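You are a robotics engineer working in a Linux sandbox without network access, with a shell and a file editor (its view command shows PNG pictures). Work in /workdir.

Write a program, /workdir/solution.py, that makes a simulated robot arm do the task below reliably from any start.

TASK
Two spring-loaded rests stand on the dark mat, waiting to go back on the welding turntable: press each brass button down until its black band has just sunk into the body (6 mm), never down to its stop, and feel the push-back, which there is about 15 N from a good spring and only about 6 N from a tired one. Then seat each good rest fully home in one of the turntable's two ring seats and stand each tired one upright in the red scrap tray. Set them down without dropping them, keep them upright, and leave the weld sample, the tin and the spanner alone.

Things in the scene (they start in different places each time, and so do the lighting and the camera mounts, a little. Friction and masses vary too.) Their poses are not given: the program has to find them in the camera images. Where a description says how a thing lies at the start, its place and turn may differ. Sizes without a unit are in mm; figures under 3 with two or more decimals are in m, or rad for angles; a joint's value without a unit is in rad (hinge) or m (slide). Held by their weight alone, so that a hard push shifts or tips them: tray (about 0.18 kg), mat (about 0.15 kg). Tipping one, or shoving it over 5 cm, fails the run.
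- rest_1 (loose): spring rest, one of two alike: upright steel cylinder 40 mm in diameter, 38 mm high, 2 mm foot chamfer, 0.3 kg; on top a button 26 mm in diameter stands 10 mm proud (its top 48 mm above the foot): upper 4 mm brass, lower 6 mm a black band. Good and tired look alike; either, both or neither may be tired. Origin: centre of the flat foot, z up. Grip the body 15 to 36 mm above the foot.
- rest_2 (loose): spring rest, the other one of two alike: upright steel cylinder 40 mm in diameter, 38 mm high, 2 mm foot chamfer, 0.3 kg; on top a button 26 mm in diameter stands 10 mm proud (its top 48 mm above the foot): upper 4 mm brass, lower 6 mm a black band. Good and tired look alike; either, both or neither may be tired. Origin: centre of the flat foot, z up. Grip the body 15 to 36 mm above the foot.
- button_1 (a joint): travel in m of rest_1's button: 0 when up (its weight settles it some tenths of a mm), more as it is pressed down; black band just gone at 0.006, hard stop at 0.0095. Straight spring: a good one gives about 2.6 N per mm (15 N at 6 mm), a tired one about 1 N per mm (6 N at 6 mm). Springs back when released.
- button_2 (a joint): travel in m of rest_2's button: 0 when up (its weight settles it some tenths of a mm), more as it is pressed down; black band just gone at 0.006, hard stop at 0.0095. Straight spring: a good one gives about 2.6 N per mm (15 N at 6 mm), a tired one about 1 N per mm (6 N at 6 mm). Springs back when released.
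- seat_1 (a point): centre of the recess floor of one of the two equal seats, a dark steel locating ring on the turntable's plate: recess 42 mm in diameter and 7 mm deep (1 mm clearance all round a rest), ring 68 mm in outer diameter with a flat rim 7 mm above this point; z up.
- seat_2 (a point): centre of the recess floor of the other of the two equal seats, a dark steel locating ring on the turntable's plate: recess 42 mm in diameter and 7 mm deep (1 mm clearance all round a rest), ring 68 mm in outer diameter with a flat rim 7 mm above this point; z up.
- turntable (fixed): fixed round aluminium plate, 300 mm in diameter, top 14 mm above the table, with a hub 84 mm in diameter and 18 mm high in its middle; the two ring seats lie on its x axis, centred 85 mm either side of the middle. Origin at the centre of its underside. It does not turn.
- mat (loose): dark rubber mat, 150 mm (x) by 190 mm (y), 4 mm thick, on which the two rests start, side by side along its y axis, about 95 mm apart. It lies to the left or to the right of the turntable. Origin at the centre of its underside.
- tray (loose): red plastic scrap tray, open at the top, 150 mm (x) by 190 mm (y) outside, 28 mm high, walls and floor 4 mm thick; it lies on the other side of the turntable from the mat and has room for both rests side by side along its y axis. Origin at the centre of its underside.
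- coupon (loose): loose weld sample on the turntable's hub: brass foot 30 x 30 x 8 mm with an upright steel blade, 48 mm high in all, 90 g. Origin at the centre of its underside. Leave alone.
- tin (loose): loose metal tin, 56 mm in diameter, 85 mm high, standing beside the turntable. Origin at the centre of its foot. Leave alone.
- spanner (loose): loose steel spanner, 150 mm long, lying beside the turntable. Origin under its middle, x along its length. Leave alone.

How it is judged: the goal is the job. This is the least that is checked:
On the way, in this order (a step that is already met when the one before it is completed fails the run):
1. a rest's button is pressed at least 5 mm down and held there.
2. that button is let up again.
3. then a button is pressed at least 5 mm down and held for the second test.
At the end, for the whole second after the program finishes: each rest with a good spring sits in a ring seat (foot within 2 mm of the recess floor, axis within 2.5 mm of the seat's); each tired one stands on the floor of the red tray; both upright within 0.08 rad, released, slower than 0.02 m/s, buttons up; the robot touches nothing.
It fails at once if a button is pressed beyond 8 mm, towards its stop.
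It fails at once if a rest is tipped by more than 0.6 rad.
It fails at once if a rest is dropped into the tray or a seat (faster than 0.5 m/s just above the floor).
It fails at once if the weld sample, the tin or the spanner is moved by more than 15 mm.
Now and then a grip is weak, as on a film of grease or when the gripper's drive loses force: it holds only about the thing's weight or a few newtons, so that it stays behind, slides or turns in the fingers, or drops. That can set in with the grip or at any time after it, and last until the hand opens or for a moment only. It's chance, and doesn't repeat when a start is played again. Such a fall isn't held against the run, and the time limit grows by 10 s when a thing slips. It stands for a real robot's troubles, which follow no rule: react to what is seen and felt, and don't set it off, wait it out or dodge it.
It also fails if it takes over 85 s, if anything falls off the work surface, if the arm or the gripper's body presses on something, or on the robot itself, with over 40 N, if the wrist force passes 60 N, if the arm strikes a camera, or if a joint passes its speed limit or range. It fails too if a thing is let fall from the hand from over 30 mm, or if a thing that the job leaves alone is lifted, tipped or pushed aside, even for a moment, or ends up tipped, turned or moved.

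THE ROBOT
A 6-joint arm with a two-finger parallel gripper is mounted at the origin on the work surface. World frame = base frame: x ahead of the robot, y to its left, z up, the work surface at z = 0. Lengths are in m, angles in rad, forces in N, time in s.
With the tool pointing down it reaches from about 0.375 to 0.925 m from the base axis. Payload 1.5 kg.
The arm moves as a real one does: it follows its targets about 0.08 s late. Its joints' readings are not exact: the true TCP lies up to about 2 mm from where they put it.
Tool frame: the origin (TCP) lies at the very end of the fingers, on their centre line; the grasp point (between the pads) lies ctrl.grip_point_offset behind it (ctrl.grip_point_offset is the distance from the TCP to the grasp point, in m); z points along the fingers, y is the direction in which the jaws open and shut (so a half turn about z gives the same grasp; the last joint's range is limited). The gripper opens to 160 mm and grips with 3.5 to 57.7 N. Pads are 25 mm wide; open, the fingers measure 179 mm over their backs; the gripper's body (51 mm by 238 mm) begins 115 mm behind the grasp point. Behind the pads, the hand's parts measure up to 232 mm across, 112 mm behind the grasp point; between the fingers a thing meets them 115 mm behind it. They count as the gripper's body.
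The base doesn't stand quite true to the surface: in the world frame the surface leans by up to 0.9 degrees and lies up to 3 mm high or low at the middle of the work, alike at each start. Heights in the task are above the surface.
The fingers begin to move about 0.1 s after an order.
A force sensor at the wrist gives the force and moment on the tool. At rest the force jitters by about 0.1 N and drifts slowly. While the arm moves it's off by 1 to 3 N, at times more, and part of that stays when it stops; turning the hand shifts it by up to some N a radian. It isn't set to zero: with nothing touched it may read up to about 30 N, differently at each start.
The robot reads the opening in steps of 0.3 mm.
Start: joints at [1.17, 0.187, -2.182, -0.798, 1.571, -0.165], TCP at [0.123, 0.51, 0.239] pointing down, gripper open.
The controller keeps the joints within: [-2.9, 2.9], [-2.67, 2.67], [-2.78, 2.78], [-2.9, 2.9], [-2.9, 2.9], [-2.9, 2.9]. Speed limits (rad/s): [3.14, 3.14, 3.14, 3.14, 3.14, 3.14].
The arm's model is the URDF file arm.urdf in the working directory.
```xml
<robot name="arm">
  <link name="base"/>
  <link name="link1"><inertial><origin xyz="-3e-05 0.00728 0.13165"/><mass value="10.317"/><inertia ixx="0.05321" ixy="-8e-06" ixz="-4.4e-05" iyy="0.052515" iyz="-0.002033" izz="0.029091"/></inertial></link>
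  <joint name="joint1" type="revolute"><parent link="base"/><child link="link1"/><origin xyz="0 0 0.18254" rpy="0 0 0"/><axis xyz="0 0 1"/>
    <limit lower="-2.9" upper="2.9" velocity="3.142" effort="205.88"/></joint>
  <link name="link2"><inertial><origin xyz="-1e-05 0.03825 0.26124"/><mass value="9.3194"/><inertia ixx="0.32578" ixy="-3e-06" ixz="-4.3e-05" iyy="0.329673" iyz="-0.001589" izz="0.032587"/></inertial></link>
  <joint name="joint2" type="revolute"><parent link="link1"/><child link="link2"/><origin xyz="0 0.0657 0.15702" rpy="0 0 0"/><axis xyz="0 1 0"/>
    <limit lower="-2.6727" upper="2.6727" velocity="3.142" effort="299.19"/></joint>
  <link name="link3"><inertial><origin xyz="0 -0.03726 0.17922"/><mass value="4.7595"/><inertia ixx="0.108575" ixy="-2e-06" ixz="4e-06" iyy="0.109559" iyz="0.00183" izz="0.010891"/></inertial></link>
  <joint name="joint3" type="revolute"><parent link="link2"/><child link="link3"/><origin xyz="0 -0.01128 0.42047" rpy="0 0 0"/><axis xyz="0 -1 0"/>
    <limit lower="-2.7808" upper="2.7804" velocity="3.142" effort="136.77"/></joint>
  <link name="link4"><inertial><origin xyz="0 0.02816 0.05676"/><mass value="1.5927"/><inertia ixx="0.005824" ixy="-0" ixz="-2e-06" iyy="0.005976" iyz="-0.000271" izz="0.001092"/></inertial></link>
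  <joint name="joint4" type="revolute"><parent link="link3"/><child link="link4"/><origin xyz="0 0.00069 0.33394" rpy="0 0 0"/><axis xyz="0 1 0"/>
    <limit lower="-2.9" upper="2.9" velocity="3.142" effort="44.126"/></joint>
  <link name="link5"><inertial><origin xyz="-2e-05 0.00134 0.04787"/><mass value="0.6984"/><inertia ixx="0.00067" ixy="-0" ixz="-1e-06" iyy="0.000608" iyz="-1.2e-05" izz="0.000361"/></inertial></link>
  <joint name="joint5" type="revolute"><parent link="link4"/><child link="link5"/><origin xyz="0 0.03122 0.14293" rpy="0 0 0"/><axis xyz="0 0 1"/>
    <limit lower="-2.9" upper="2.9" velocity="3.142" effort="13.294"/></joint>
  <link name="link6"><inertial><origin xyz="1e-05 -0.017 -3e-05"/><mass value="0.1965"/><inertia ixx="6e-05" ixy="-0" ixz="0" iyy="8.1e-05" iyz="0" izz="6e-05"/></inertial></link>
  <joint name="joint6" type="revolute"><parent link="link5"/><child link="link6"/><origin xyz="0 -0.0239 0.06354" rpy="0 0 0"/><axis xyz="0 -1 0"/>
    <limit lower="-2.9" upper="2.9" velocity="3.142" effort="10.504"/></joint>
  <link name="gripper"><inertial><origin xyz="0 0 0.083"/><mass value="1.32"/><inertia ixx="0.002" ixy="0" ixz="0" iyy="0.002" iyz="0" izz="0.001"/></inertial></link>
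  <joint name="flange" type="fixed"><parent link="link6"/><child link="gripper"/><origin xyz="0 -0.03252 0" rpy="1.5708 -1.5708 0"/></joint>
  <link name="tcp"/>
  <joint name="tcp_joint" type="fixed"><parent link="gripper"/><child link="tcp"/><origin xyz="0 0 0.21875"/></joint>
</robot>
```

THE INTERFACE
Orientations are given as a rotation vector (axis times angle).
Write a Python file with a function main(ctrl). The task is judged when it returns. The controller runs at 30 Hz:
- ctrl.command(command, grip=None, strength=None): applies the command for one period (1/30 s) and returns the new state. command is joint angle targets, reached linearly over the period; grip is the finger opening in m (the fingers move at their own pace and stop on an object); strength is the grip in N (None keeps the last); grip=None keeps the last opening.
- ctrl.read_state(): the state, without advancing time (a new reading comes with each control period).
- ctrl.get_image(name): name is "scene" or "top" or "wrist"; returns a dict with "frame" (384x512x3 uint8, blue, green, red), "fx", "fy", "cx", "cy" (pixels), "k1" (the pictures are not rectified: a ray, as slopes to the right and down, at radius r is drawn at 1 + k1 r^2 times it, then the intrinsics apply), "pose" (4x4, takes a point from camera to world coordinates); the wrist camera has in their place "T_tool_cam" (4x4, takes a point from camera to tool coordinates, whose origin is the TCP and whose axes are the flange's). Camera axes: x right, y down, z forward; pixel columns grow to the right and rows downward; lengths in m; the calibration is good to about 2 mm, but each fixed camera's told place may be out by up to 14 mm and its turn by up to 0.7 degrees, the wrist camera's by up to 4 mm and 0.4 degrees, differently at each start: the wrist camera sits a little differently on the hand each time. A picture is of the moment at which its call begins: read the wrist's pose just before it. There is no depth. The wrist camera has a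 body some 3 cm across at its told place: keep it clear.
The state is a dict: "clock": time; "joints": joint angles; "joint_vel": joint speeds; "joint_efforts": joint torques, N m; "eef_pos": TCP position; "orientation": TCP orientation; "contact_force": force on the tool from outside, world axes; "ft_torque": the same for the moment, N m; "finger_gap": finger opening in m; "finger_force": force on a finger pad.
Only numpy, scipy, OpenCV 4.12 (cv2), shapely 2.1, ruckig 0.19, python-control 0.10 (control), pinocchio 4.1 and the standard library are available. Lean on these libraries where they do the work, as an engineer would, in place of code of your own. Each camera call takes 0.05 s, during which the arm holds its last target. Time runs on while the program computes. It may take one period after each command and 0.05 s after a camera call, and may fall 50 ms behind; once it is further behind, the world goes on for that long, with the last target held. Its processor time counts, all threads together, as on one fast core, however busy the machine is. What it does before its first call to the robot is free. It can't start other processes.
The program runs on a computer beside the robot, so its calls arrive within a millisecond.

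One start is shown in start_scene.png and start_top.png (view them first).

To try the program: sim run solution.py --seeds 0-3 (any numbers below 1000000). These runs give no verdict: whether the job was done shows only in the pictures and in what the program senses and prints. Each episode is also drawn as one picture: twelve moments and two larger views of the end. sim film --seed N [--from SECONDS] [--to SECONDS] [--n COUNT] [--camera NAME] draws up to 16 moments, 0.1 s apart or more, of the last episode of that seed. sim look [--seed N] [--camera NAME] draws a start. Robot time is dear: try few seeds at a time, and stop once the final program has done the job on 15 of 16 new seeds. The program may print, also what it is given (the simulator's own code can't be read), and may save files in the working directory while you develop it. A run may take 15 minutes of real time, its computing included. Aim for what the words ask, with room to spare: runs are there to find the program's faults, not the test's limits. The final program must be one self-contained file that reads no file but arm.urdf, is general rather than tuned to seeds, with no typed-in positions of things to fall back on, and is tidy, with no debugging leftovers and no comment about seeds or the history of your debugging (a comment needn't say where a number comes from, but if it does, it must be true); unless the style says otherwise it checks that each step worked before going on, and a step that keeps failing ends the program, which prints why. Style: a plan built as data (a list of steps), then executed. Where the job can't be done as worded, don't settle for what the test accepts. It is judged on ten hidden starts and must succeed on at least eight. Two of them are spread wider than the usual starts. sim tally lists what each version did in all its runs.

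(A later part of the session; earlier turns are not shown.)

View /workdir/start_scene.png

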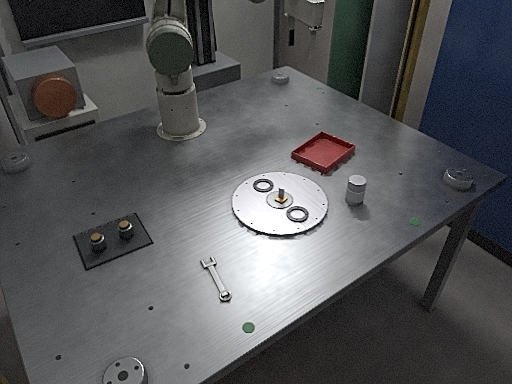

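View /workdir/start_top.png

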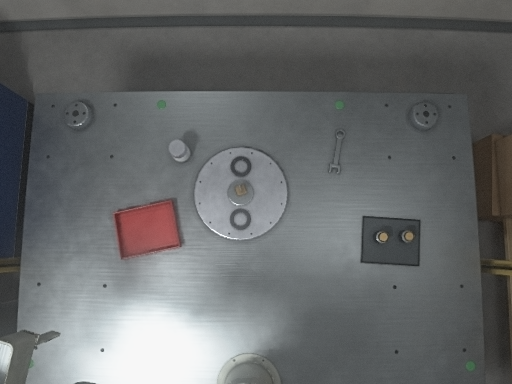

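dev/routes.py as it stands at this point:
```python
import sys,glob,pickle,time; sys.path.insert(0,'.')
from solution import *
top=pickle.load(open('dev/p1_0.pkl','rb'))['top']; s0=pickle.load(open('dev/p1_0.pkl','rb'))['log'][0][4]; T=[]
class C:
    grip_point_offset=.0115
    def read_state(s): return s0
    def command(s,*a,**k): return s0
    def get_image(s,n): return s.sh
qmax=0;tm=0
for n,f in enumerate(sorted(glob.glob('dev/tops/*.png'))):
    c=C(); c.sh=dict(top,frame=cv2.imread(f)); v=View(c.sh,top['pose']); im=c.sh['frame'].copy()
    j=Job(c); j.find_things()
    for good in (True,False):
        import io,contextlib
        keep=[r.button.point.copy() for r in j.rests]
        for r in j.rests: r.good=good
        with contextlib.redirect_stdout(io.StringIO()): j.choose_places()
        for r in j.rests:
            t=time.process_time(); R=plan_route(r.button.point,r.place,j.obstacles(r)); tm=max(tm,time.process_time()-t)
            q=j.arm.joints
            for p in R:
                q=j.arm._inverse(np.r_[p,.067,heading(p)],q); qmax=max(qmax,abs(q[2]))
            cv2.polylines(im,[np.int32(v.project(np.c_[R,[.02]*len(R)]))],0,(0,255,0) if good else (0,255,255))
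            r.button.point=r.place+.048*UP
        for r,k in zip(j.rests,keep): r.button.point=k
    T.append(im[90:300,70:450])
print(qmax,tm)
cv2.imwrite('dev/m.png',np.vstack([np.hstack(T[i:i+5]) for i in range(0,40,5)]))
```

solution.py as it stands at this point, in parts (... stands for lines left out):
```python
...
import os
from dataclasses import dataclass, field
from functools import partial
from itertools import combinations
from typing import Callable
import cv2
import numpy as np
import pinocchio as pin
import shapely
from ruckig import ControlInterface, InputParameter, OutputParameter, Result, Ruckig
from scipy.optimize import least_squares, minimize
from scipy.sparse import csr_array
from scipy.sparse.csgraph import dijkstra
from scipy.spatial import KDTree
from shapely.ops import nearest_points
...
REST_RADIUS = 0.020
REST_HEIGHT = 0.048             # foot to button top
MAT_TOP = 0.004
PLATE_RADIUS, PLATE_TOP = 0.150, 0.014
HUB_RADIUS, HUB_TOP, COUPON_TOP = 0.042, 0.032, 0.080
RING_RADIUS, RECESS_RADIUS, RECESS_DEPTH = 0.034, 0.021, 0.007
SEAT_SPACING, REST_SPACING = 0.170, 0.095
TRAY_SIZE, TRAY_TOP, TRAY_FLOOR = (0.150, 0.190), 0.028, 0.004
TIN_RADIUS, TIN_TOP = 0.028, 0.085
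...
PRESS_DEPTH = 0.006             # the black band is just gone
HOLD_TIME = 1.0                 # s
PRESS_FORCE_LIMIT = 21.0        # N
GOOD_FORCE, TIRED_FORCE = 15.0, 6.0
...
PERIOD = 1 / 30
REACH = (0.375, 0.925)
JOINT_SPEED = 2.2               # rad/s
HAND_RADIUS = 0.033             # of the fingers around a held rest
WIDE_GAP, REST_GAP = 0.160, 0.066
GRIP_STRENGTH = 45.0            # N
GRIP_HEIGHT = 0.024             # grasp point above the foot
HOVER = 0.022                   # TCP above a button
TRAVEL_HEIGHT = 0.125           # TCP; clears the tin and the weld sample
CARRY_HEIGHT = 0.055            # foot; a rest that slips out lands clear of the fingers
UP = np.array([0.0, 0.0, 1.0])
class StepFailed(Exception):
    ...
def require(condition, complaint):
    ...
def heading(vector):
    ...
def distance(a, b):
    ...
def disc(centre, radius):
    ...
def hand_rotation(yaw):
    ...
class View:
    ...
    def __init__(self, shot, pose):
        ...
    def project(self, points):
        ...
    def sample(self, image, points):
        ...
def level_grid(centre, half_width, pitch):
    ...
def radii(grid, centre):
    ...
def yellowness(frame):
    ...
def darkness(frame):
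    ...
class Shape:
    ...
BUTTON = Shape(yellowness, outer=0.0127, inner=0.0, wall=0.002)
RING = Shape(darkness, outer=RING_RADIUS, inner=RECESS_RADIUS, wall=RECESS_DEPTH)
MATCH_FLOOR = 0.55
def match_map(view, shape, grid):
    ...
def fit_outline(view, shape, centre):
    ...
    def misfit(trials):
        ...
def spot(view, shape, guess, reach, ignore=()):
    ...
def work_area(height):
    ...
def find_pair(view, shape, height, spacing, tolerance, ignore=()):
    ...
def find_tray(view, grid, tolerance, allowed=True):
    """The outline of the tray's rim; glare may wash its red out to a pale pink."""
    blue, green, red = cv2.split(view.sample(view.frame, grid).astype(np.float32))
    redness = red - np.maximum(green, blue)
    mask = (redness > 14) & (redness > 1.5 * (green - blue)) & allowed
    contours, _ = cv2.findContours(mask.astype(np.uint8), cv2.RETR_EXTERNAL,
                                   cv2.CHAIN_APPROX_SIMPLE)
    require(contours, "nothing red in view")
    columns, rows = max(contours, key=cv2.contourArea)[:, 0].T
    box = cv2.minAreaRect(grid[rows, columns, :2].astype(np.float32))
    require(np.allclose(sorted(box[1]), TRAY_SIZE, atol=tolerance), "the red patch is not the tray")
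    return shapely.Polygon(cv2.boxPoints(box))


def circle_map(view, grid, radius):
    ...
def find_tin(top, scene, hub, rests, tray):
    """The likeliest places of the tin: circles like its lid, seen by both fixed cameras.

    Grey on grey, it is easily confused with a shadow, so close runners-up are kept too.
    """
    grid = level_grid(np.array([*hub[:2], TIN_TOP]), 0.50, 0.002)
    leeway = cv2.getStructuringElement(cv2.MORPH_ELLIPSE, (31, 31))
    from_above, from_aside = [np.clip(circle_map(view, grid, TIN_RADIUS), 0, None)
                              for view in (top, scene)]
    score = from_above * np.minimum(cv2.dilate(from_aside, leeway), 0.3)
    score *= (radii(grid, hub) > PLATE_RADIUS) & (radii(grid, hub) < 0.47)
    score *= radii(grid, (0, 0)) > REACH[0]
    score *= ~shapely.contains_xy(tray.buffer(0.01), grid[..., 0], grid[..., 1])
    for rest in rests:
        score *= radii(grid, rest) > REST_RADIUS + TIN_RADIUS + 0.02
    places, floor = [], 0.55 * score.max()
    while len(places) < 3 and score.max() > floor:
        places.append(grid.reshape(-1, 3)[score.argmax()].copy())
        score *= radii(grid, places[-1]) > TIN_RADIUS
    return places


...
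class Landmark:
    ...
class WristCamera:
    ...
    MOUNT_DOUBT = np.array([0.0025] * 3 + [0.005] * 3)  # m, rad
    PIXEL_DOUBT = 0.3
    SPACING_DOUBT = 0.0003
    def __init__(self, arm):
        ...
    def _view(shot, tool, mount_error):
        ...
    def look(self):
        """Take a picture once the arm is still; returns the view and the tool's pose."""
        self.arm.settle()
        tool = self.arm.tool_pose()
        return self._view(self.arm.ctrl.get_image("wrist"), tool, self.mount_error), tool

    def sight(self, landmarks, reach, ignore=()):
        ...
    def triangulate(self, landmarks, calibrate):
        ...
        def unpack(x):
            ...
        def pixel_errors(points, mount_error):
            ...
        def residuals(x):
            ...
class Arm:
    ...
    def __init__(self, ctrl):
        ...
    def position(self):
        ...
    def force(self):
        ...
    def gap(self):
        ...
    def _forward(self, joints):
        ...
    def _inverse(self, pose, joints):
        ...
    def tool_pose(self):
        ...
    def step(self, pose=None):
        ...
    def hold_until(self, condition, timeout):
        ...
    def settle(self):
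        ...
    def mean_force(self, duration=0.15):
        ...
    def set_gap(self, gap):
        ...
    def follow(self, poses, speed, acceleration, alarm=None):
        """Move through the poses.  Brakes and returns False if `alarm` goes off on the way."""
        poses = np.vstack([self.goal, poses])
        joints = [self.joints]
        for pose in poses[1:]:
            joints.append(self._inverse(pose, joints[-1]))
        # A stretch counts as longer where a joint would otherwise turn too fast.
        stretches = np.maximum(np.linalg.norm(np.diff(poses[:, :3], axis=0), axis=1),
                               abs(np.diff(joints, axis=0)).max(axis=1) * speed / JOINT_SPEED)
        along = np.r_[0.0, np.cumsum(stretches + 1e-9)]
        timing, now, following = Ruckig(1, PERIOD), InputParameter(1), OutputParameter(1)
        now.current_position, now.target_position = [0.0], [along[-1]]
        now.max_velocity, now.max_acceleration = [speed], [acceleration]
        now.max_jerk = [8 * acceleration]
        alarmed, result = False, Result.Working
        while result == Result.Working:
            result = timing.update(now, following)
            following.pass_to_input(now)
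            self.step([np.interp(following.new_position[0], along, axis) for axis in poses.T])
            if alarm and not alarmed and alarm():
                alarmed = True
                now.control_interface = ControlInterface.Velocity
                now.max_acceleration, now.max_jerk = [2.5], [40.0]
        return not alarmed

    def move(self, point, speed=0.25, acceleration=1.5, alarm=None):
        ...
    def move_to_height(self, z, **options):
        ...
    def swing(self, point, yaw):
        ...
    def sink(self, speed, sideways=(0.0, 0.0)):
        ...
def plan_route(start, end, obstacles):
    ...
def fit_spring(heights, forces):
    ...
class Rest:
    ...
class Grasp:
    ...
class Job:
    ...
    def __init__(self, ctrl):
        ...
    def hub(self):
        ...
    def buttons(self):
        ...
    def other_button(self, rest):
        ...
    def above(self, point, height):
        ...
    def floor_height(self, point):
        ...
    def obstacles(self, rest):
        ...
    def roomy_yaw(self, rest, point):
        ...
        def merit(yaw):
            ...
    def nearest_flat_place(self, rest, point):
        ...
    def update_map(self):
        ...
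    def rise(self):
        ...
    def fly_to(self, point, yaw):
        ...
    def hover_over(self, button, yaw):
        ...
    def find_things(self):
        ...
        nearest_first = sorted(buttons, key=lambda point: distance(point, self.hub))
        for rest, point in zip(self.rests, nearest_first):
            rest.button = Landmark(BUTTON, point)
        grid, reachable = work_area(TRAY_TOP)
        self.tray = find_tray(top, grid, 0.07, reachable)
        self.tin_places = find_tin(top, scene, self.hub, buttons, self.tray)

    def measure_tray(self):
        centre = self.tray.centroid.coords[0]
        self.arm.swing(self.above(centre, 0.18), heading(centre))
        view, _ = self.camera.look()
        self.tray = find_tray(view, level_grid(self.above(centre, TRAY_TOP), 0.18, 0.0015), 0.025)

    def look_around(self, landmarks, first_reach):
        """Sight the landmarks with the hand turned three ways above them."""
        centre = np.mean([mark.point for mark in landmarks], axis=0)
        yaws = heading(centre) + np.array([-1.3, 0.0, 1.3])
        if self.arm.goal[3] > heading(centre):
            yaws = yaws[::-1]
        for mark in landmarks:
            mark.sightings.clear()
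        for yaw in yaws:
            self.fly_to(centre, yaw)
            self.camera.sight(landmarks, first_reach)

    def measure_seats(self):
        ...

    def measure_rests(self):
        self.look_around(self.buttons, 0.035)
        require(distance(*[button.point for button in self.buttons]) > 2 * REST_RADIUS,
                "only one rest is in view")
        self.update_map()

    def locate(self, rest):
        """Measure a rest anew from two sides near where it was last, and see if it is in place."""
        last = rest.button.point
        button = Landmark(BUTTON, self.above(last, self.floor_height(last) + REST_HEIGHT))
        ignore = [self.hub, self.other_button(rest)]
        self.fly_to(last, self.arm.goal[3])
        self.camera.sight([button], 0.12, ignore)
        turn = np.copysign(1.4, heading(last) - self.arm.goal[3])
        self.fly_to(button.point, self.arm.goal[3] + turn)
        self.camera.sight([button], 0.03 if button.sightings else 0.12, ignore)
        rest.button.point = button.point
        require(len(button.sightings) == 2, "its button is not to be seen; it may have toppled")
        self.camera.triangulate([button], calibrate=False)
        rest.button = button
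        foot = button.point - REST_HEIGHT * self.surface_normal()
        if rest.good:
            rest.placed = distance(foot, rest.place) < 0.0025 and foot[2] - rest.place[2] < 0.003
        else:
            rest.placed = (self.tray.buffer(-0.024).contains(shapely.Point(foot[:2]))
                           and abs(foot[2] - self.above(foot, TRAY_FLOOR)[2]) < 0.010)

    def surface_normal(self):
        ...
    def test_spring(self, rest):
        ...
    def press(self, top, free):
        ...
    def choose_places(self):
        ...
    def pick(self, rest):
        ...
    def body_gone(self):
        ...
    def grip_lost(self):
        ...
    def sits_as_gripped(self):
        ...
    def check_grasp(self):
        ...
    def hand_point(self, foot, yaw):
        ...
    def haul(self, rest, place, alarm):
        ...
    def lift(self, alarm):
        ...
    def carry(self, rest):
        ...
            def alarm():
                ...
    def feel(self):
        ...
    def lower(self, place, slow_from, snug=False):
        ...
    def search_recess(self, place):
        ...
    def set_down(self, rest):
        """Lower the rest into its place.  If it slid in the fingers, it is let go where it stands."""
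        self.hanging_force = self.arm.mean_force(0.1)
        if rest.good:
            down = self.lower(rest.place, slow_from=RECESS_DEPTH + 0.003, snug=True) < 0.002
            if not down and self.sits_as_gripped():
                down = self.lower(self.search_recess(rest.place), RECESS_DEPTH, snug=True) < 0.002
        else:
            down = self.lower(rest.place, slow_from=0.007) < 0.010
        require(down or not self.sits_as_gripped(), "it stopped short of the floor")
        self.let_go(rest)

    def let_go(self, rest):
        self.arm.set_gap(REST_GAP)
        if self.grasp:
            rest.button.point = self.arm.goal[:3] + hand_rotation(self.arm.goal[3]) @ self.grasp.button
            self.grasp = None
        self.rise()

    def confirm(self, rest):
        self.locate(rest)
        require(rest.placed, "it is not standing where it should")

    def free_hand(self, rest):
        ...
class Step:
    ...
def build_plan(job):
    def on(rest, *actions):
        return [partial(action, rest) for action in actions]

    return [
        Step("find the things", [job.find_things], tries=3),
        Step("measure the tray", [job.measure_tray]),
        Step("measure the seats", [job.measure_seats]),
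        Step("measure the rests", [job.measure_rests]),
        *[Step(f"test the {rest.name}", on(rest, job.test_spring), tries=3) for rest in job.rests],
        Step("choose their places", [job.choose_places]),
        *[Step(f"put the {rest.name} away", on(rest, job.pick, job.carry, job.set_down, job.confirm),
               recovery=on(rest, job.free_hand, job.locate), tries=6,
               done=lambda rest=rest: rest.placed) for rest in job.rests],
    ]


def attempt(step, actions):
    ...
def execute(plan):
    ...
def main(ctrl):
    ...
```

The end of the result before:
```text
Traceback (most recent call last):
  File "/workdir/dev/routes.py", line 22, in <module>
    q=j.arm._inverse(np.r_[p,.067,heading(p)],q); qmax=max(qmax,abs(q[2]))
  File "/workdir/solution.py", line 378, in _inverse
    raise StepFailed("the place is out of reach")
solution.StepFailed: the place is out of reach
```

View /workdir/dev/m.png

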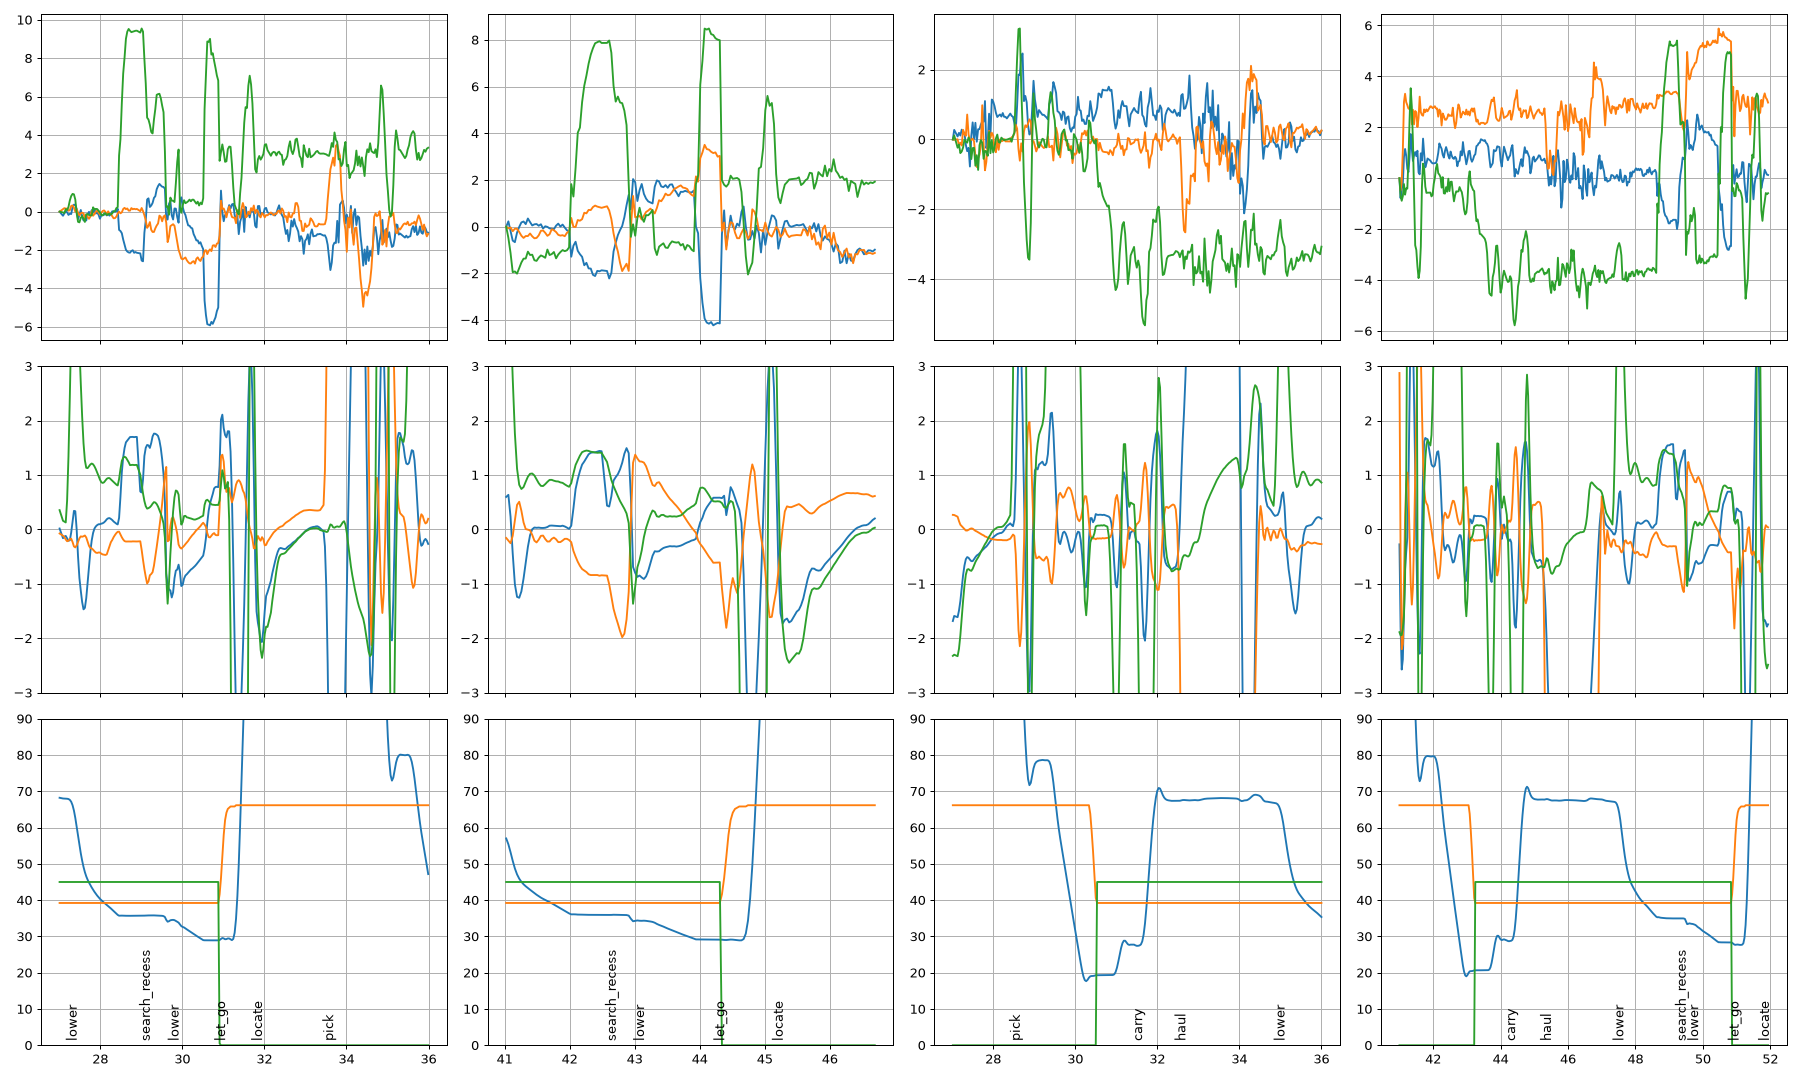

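```bash
cd /workdir; sed -i 's/q=j.arm.joints$/q=j.arm.joints.copy(); q[0]=heading(R[0]); q[1]=.6; q[2]=-1.9; q[3]=-.9/' dev/routes.py; python dev/routes.py
```

View /workdir/dev/m.png

```text
2.698753774821951 0.09563072100000092
```

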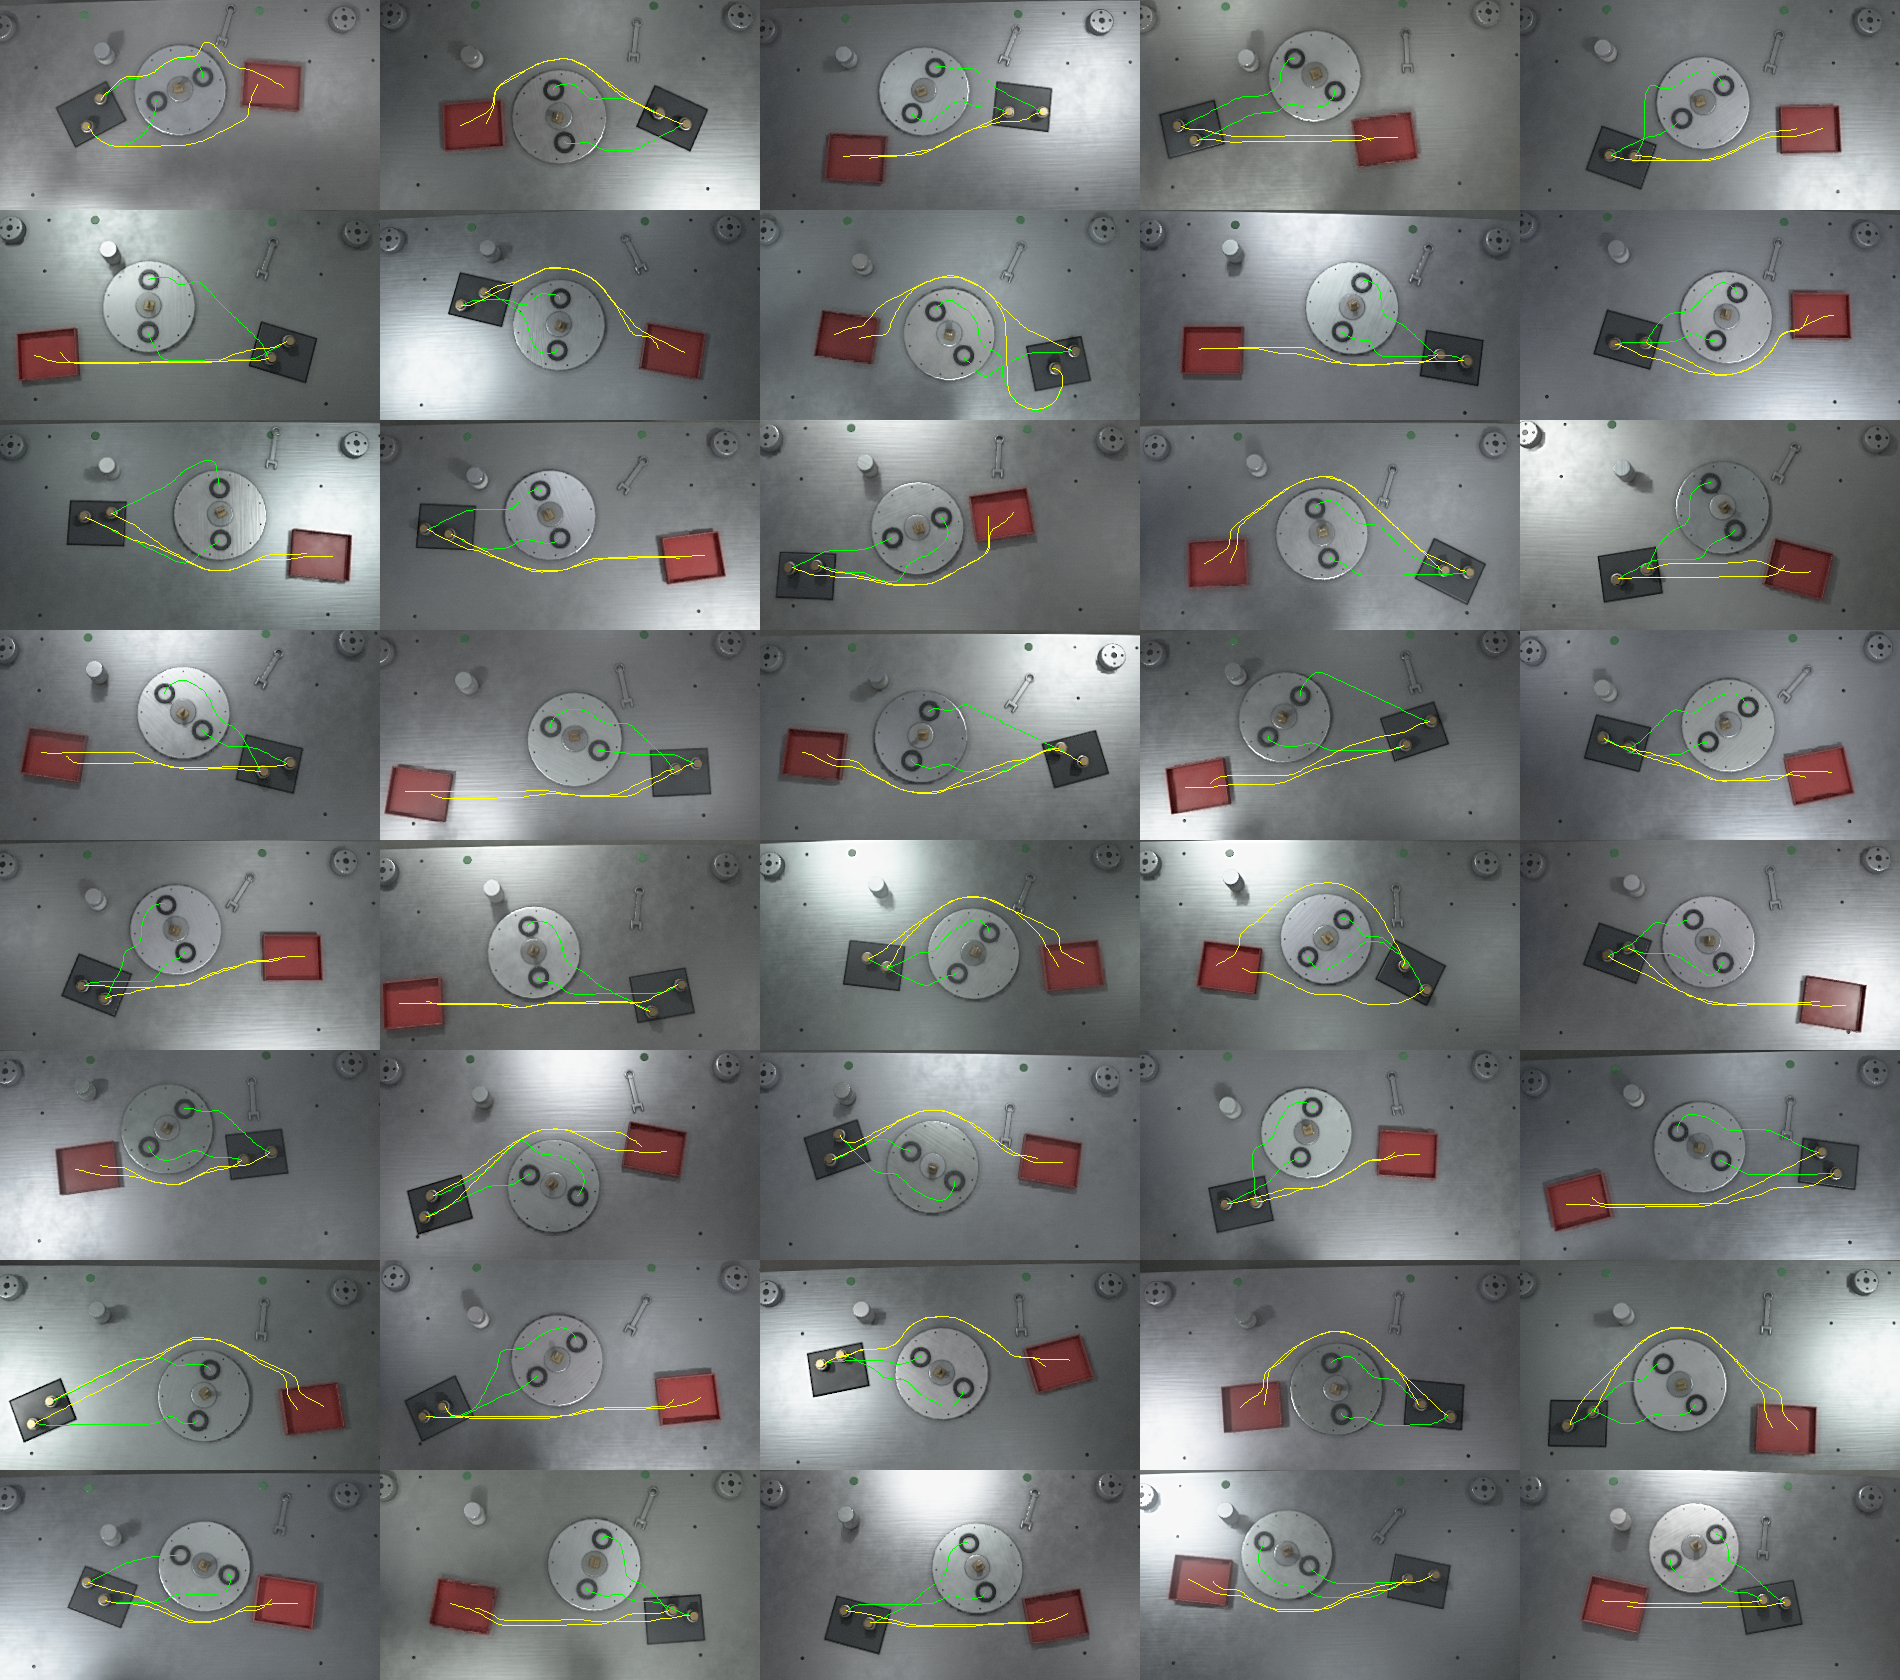

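```bash
cd /workdir; python - <<'E'
s=open('solution.py').read()
def rep(a,b,n=1):
    global s
    assert s.count(a)==n,(a,s.count(a)); s=s.replace(a,b)
rep('''        # A stretch counts as longer where a joint would otherwise turn too fast.
        stretches = np.maximum(np.linalg.norm(np.diff(poses[:, :3], axis=0), axis=1),
                               abs(np.diff(joints, axis=0)).max(axis=1) * speed / JOINT_SPEED)
''','''        # A stretch counts as longer, and so is taken slower, on a bend or where a joint turns fast.
        chords = np.diff(poses[:, :3], axis=0)
        bends = np.linalg.norm(np.gradient(chords, axis=0), axis=1)
        stretches = np.max([np.linalg.norm(chords, axis=1),
                            speed * np.sqrt(bends / (1.3 * acceleration)),
                            speed * abs(np.diff(joints, axis=0)).max(axis=1) / JOINT_SPEED], axis=0)
''')
rep('''    score = from_above * np''','''    score = from_above * np''')
rep('''            rest.button.point = self.arm.goal[:3] + hand_rotation(self.arm.goal[3]) @ self.grasp.button
''','''            tool = self.arm.tool_pose()
            rest.button.point = tool[:3, :3] @ self.grasp.button + tool[:3, 3]
''')
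rep('''"""Lower the rest into its place.  If it slid in the fingers, it is let go where it stands."""''','''"""Lower the rest into its place; if it slid in the fingers, let go where it stands."""''')
rep('''        *[Step(f"put the {rest.name} away", on(rest, job.pick, job.carry, job.set_down, job.confirm),
''','''        *[Step(f"put the {rest.name} away",
               on(rest, job.pick, job.carry, job.set_down, job.confirm),
''')
open('solution.py','w').write(s)
E
awk 'length>100{print FILENAME": "FNR}' solution.py
mk(){ cat solution.py dev/wrap.py dev/inj_slip.py > $1; echo "CASES=$2" >> $1; }
rm dev/run_*
mk dev_a.py "[('haul',lambda j,r,t:t>.9,.05,.041),('haul',lambda j,r,t:t>1.4,.25,.042)]"
mk dev_b.py "[('carry',lambda j,r,t:t>.2,.25,.042),('lower',lambda j,r,t:t>.3,.25,.042)]"
sim run dev_a.py --seeds 3,5; sim run dev_b.py --seeds 4,1
```

```text
seed 3: ran (71.38 s, 0.32 s of it while the program computed)
  peaks (forces smoothed over 0.04 s; joint_speed as a share of its limit): {'wrist_N': 17.45, 'joint_speed': 0.7}
  printed:
     16.1 first rest: 15.9 N at 6.1 mm
     21.4 second rest: 6.3 N at 6.1 mm
     21.4 mount [ 0.4  0.9 -0.4  1.4  4.2  0.8] plane [-1.1 -1.   3.8] seat d 170.0 [3, 3, 3, 3]
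     21.4 first rest: good, for a seat
     21.4 second rest: tired, for the tray
     23.9 put the first rest away: the grip has no force
     26.5 foot err [  45.  -227.1  -10.5] False
     29.5 held foot [-1.  -0.3 12.6]
     31.5 INJECT [530.7 -75.8  72. ] hub d 112
     31.8 haul alarm
     32.1 put the first rest away: it slipped in the fingers
     35.9 lower -> 10.1 xy [ 1.  -0.5]
     38.4 foot err [ -9.  -62.   -0.1] False
     41.4 held foot [-0.2 -0.3 12.7]
     45.9 lower -> -0.6 xy [ 0.9 -0.2]
     48.5 foot err [ 1.4 -0.5 -0.4] True
     52.5 held foot [-0.8 -0.3 12.6]
     55.0 INJECT [438.5 -72.8  73.3] hub d 186
     55.3 haul alarm
     55.3 put the second rest away: the grip gave way
     58.4 foot err [ -44.7 -347.    -4.3] False
     62.0 held foot [-0.8 -0.2 12.7]
     67.5 lower -> -3.0 xy [0.7 0.8]
     70.0 foot err [ 1.2  1.3 -3.7] True
     70.0 Done: both rests are tested and put away.
     70.0 in-hand shifts [0.1, 0.0, 4.0, 4.1, 0.0, 0.1, 0.1, 0.1, 0.1, None, 0.1, 0.1, 0.2]
seed 5: ran (66.23 s, 0.4 s of it while the program computed)
  peaks (forces smoothed over 0.04 s; joint_speed as a share of its limit): {'wrist_N': 16.64, 'joint_speed': 0.7}
  printed:
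     16.9 first rest: 15.6 N at 6.1 mm
     22.5 second rest: 6.0 N at 6.1 mm
     22.5 mount [-0.4  4.  -2.  -0.8  2.1  0.6] plane [ 6.1 -1.5 -1.5] seat d 170.0 [3, 3, 3, 3]
     22.5 first rest: good, for a seat
     22.5 second rest: tired, for the tray
     25.5 held foot [-0.5 -0.3 12.7]
     27.5 INJECT [443.  211.5  68.4] hub d 307
     27.8 haul alarm
     28.2 put the first rest away: it slipped in the fingers
     30.4 lower -> 18.9 xy [ 1.3 -0. ]
     32.9 foot err [-81.6 135.6 -12.6] False
     36.0 held foot [-0.7 -0.3 12.7]
     40.7 lower -> 1.6 xy [ 0.5 -0.3]
     43.3 foot err [ 1.6 -0.4  2.4] True
     47.5 held foot [-0.7 -0.2 12.6]
     49.9 INJECT [421.3 134.4  70.2] hub d 259
     50.3 haul alarm
     50.3 put the second rest away: the grip gave way
     53.3 foot err [-137.4  400.4   -4. ] False
     56.5 held foot [-0.1 -0.6 12.7]
     62.3 lower -> 1.1 xy [ 0.9 -0.7]
     64.8 foot err [ 2.1 -1.1  2. ] True
     64.8 Done: both rests are tested and put away.
     64.8 in-hand shifts [0.1, 0.0, 7.9, 7.9, 0.1, 0.0, 0.2, 0.1, 0.1, None, 0.1, 0.2, 0.3]
seed 3 drawn, picture: /workdir/pics/film_31_3.png
seed 5 drawn, picture: /workdir/pics/film_31_5.png
2 run
seed 4: ran (51.77 s, 0.22 s of it while the program computed)
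  peaks (forces smoothed over 0.04 s; joint_speed as a share of its limit): {'wrist_N': 18.75, 'joint_speed': 0.7}
  printed:
     15.4 first rest: 15.7 N at 6.1 mm
     21.3 second rest: 16.7 N at 6.1 mm
     21.3 mount [ 0.6  1.6 -5.1 -2.   2.9  0.4] plane [ 0.9 -2.9  2.6] seat d 169.9 [3, 3, 3, 3]
     21.3 second rest: good, for a seat
     21.3 first rest: good, for a seat
     24.5 held foot [-0.3 -0.2 12.6]
     24.7 INJECT [ 520.6 -379.3   30. ] hub d 306
     25.0 put the first rest away: the grip gave way
     28.0 foot err [  -1.2 -373.9   -9.1] False
     31.6 held foot [-0.4 -0.2 12.6]
     37.3 lower -> -0.9 xy [ 0.5 -0.2]
     39.9 foot err [ 0.3 -0.5 -0.9] True
     44.1 held foot [-0.5 -0.3 12.6]
     47.5 INJECT [ 612.1 -148.9   62.1] hub d 84
     47.9 put the second rest away: it slid out of the fingers
     50.4 foot err [-0. -0. -2.] True
     50.4 Done: both rests are tested and put away.
     50.4 in-hand shifts [0.1, None, 0.1, 0.1, 0.1, 0.0, 0.0, 0.3]
seed 1: ran (55.96 s, 0.42 s of it while the program computed)
  peaks (forces smoothed over 0.04 s; joint_speed as a share of its limit): {'wrist_N': 6.52, 'joint_speed': 0.7}
  printed:
     16.0 first rest: 6.0 N at 6.1 mm
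     21.4 second rest: 6.3 N at 6.1 mm
     21.4 mount [ 3.8 -1.2 -1.8 -0.4  1.5 -0.5] plane [-1.9 -4.6  3.3] seat d 170.0 [3, 3, 3, 3]
     21.4 second rest: tired, for the tray
     21.4 first rest: tired, for the tray
     24.7 held foot [-0.2  0.2 12.5]
     25.0 INJECT [ 543.1 -418.5   29.7] hub d 475
     25.2 put the first rest away: the grip gave way
     28.3 foot err [ -30.  -799.6    3.4] False
     31.3 held foot [-0.8 -0.2 12.6]
     38.8 lower -> -1.2 xy [0.8 0.7]
     41.4 foot err [ 1.   1.4 -1.1] True
     46.4 held foot [-0.5 -0.1 12.6]
     51.5 INJECT [573.3 296.5  58.2] hub d 268
     51.8 lower -> 38.4 xy [1.4 0.4]
     54.6 foot err [-5.2 -0.1 -1.5] True
     54.6 Done: both rests are tested and put away.
     54.6 in-hand shifts [0.1, None, 0.1, 0.1, 0.1, 0.1, 0.1, 0.1, None]
seed 1 drawn, picture: /workdir/pics/film_33_1.png
seed 4 drawn, picture: /workdir/pics/film_33_4.png
2 run
```

```bash
cd /workdir; python - <<'E'
s=open('solution.py').read()
def rep(a,b,n=1):
    global s
    assert s.count(a)==n,(a,s.count(a)); s=s.replace(a,b)
rep('''            down = self.lower(rest.place, slow_from=RECESS_DEPTH + 0.003, snug=True) < 0.002
            if not down and self.sits_as_gripped():
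                down = self.lower(self.search_recess(rest.place), RECESS_DEPTH, snug=True) < 0.002
''','''            def goes_in(place):
                return self.lower(place, RECESS_DEPTH + 0.003, snug=True) < RECESS_DEPTH / 2

            down = goes_in(rest.place)
            if not down and self.sits_as_gripped():
                down = goes_in(self.search_recess(rest.place))
''')
rep('''    def locate(self, rest):
        """Measure a rest anew from two sides near where it was last, and see if it is in place."""
''','''    def locate(self, rest, seat_tolerance=0.002):
        """Measure a rest anew from two sides near where it was last, and see if it is in place."""
''')
rep('''rest.placed = distance(foot, rest.place) < 0.0025 and foot[2] - rest.place[2] < 0.003''','''rest.placed = max(distance(foot, rest.place), foot[2] - rest.place[2]) < seat_tolerance''')
rep('''        self.locate(rest)
        require(rest.placed''','''        """A rest that was felt to go home gets more leeway than one that merely fell there."""
        self.locate(rest, seat_tolerance=0.004)
        require(rest.placed''')
rep('''    contours, _ = cv2.findContours(mask.astype(np.uint8), cv2.RETR_EXTERNAL,
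                                   cv2.CHAIN_APPROX_SIMPLE)
''','''    mask = cv2.morphologyEx(mask.astype(np.uint8), cv2.MORPH_CLOSE, np.ones((5, 5)))
    contours, _ = cv2.findContours(mask, cv2.RETR_EXTERNAL, cv2.CHAIN_APPROX_SIMPLE)
''')
rep('''    def measure_tray(self):''','''    def clear_view(self):
        """Swing the arm further to its side, in case it hides something from the top camera."""
        goal = self.arm.goal
        turn = np.copysign(0.2, goal[1])
        self.arm.swing(pin.exp3(turn * UP) @ goal[:3], goal[3] + turn)

    def measure_tray(self):''')
rep('[job.find_things], tries=3)','[job.find_things], recovery=[job.clear_view], tries=3)')
rep('''    def look_around(self, landmarks, first_reach):''','''    def look_around(self, landmarks, reach):''')
rep('landmarks, first_reach)','landmarks, reach)')
open('solution.py','w').write(s)
E
cat solution.py dev/wrap.py > dev_run.py; rm dev/run_*; sim run dev_run.py --seeds 124,130,138,142,106,122 | grep -v "good, for\|tired, for\|printed"
```

```text
seed 124: ran (49.38 s, 0.43 s of it while the program computed)
  peaks (forces smoothed over 0.04 s; joint_speed as a share of its limit): {'wrist_N': 6.47, 'joint_speed': 0.7}
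     16.5 first rest: 6.0 N at 6.1 mm
     22.0 second rest: 6.3 N at 6.1 mm
     22.0 mount [ 1.  -0.6 -3.9 -1.  -0.2 -0.4] plane [ 4.  -4.2 -0.5] seat d 169.9 [3, 3, 3, 3]
     25.4 held foot [-1.4 -0.  12.6]
     31.8 lower -> 2.1 xy [ 0.7 -1. ]
     34.4 foot err [ 1.5 -2.2  2.3] True
     39.3 held foot [-0.6 -0.2 12.6]
     45.4 lower -> 2.3 xy [ 0.5 -0.9]
     48.0 foot err [ 1.  -1.3  1.3] True
     48.0 Done: both rests are tested and put away.
     48.0 in-hand shifts [0.1, 0.0, 0.4, 0.2, 0.1, 0.0]
seed 130: ran (50.95 s, 0.33 s of it while the program computed)
  peaks (forces smoothed over 0.04 s; joint_speed as a share of its limit): {'wrist_N': 17.21, 'joint_speed': 0.7}
     17.3 first rest: 15.4 N at 6.1 mm
     22.7 second rest: 6.1 N at 6.1 mm
     22.7 mount [-1.6 -0.5 -3.4 -0.7 -2.7 -0.1] plane [ 0.9 -7.3  2.9] seat d 169.9 [3, 3, 3, 3]
     25.8 held foot [-1.2  0.  12.6]
     32.1 lower -> -0.3 xy [ 0.1 -0.3]
     34.7 foot err [ 0.9 -0.3  0.1] True
     39.1 held foot [ 0.3  0.1 12.6]
     47.0 lower -> -0.4 xy [ 0.5 -1. ]
     49.6 foot err [ 1.  -1.2 -1.6] True
     49.6 Done: both rests are tested and put away.
     49.6 in-hand shifts [0.1, 0.2, 0.3, 0.1, 0.2, 0.1]
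seed 138: ran (47.43 s, 0.38 s of it while the program computed)
  peaks (forces smoothed over 0.04 s; joint_speed as a share of its limit): {'wrist_N': 17.44, 'joint_speed': 0.7}
     16.1 first rest: 15.5 N at 6.1 mm
     21.7 second rest: 6.1 N at 6.1 mm
     21.7 mount [ 4.7  2.9 -0.9  0.4  7.5  0.3] plane [-2.2 -4.3  3.6] seat d 170.0 [3, 3, 3, 3]
     24.8 held foot [-0.7 -0.4 12.6]
     30.1 lower -> -0.9 xy [ 0.6 -0. ]
     32.6 foot err [ 1.3 -0.  -1.6] True
     36.7 held foot [-0.8 -0.3 12.6]
     43.5 lower -> -0.9 xy [1.1 0.4]
     46.1 foot err [ 1.6  0.6 -1.6] True
     46.1 Done: both rests are tested and put away.
     46.1 in-hand shifts [0.1, 0.3, 0.1, 0.1, 0.0, 0.1]
seed 142: ran (49.93 s, 0.32 s of it while the program computed)
  peaks (forces smoothed over 0.04 s; joint_speed as a share of its limit): {'wrist_N': 18.08, 'joint_speed': 0.7}
     16.4 first rest: 6.0 N at 6.1 mm
     22.4 second rest: 15.9 N at 6.1 mm
     22.4 mount [-0.2 -1.4 -2.   1.3  2.7  0.8] plane [ 2.8 -5.7  1.5] seat d 170.0 [3, 3, 3, 3]
     25.5 held foot [-0.9  0.  12.7]
     32.7 lower -> -0.6 xy [ 0.9 -0.9]
     35.4 foot err [ 2.  -0.9  1.1] True
     40.0 held foot [-0.7 -0.  12.6]
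     46.0 lower -> -1.5 xy [ 0.5 -0.1]
     48.6 foot err [1.2 0.4 1.1] True
     48.6 Done: both rests are tested and put away.
     48.6 in-hand shifts [0.0, 0.6, 0.9, 0.3, 0.1, 0.1]
seed 106: ran (50.7 s, 0.42 s of it while the program computed)
  peaks (forces smoothed over 0.04 s; joint_speed as a share of its limit): {'wrist_N': 6.91, 'joint_speed': 0.7}
     16.8 first rest: 6.1 N at 6.1 mm
     22.4 second rest: 5.9 N at 6.1 mm
     22.4 mount [ 1.1  0.6 -0.8 -1.1  1.4 -0.1] plane [-2.7 -7.6  4. ] seat d 170.0 [3, 3, 3, 3]
     25.7 held foot [-1.1  0.2 12.6]
     32.5 lower -> -1.3 xy [ 0.5 -1.1]
     35.1 foot err [ 1.2 -1.7 -1.7] True
     39.9 held foot [-0.8  0.1 12.6]
     46.7 lower -> -0.7 xy [ 0.6 -0.8]
     49.4 foot err [ 1.  -0.7 -1.9] True
     49.4 Done: both rests are tested and put away.
     49.4 in-hand shifts [0.1, 0.0, 0.7, 0.0, 0.2, 0.1]
seed 122: ran (49.09 s, 0.31 s of it while the program computed)
  peaks (forces smoothed over 0.04 s; joint_speed as a share of its limit): {'wrist_N': 17.56, 'joint_speed': 0.7}
     16.3 first rest: 6.1 N at 6.1 mm
     22.1 second rest: 15.8 N at 6.1 mm
     22.1 mount [ 0.5  0.6 -4.2 -0.6  1.3  0.1] plane [ 0.3 -7.5  2.9] seat d 169.9 [3, 3, 3, 3]
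     25.1 held foot [-1.   0.  12.7]
     32.7 lower -> -1.7 xy [ 0.7 -0.8]
     35.4 foot err [ 1.  -1.7 -1.7] True
     39.9 held foot [-0.5 -0.2 12.6]
     45.2 lower -> -0.6 xy [ 0.  -0.1]
     47.7 foot err [-0.  -0.4 -1.7] True
     47.7 Done: both rests are tested and put away.
     47.7 in-hand shifts [0.1, 0.1, 0.2, 0.1, 0.1, 0.1]
seed 106 drawn, picture: /workdir/pics/film_39_106.png
seed 122 drawn, picture: /workdir/pics/film_39_122.png
seed 124 drawn, picture: /workdir/pics/film_39_124.png
seed 130 drawn, picture: /workdir/pics/film_39_130.png
seed 138 drawn, picture: /workdir/pics/film_39_138.png
seed 142 drawn, picture: /workdir/pics/film_39_142.png
6 run
```

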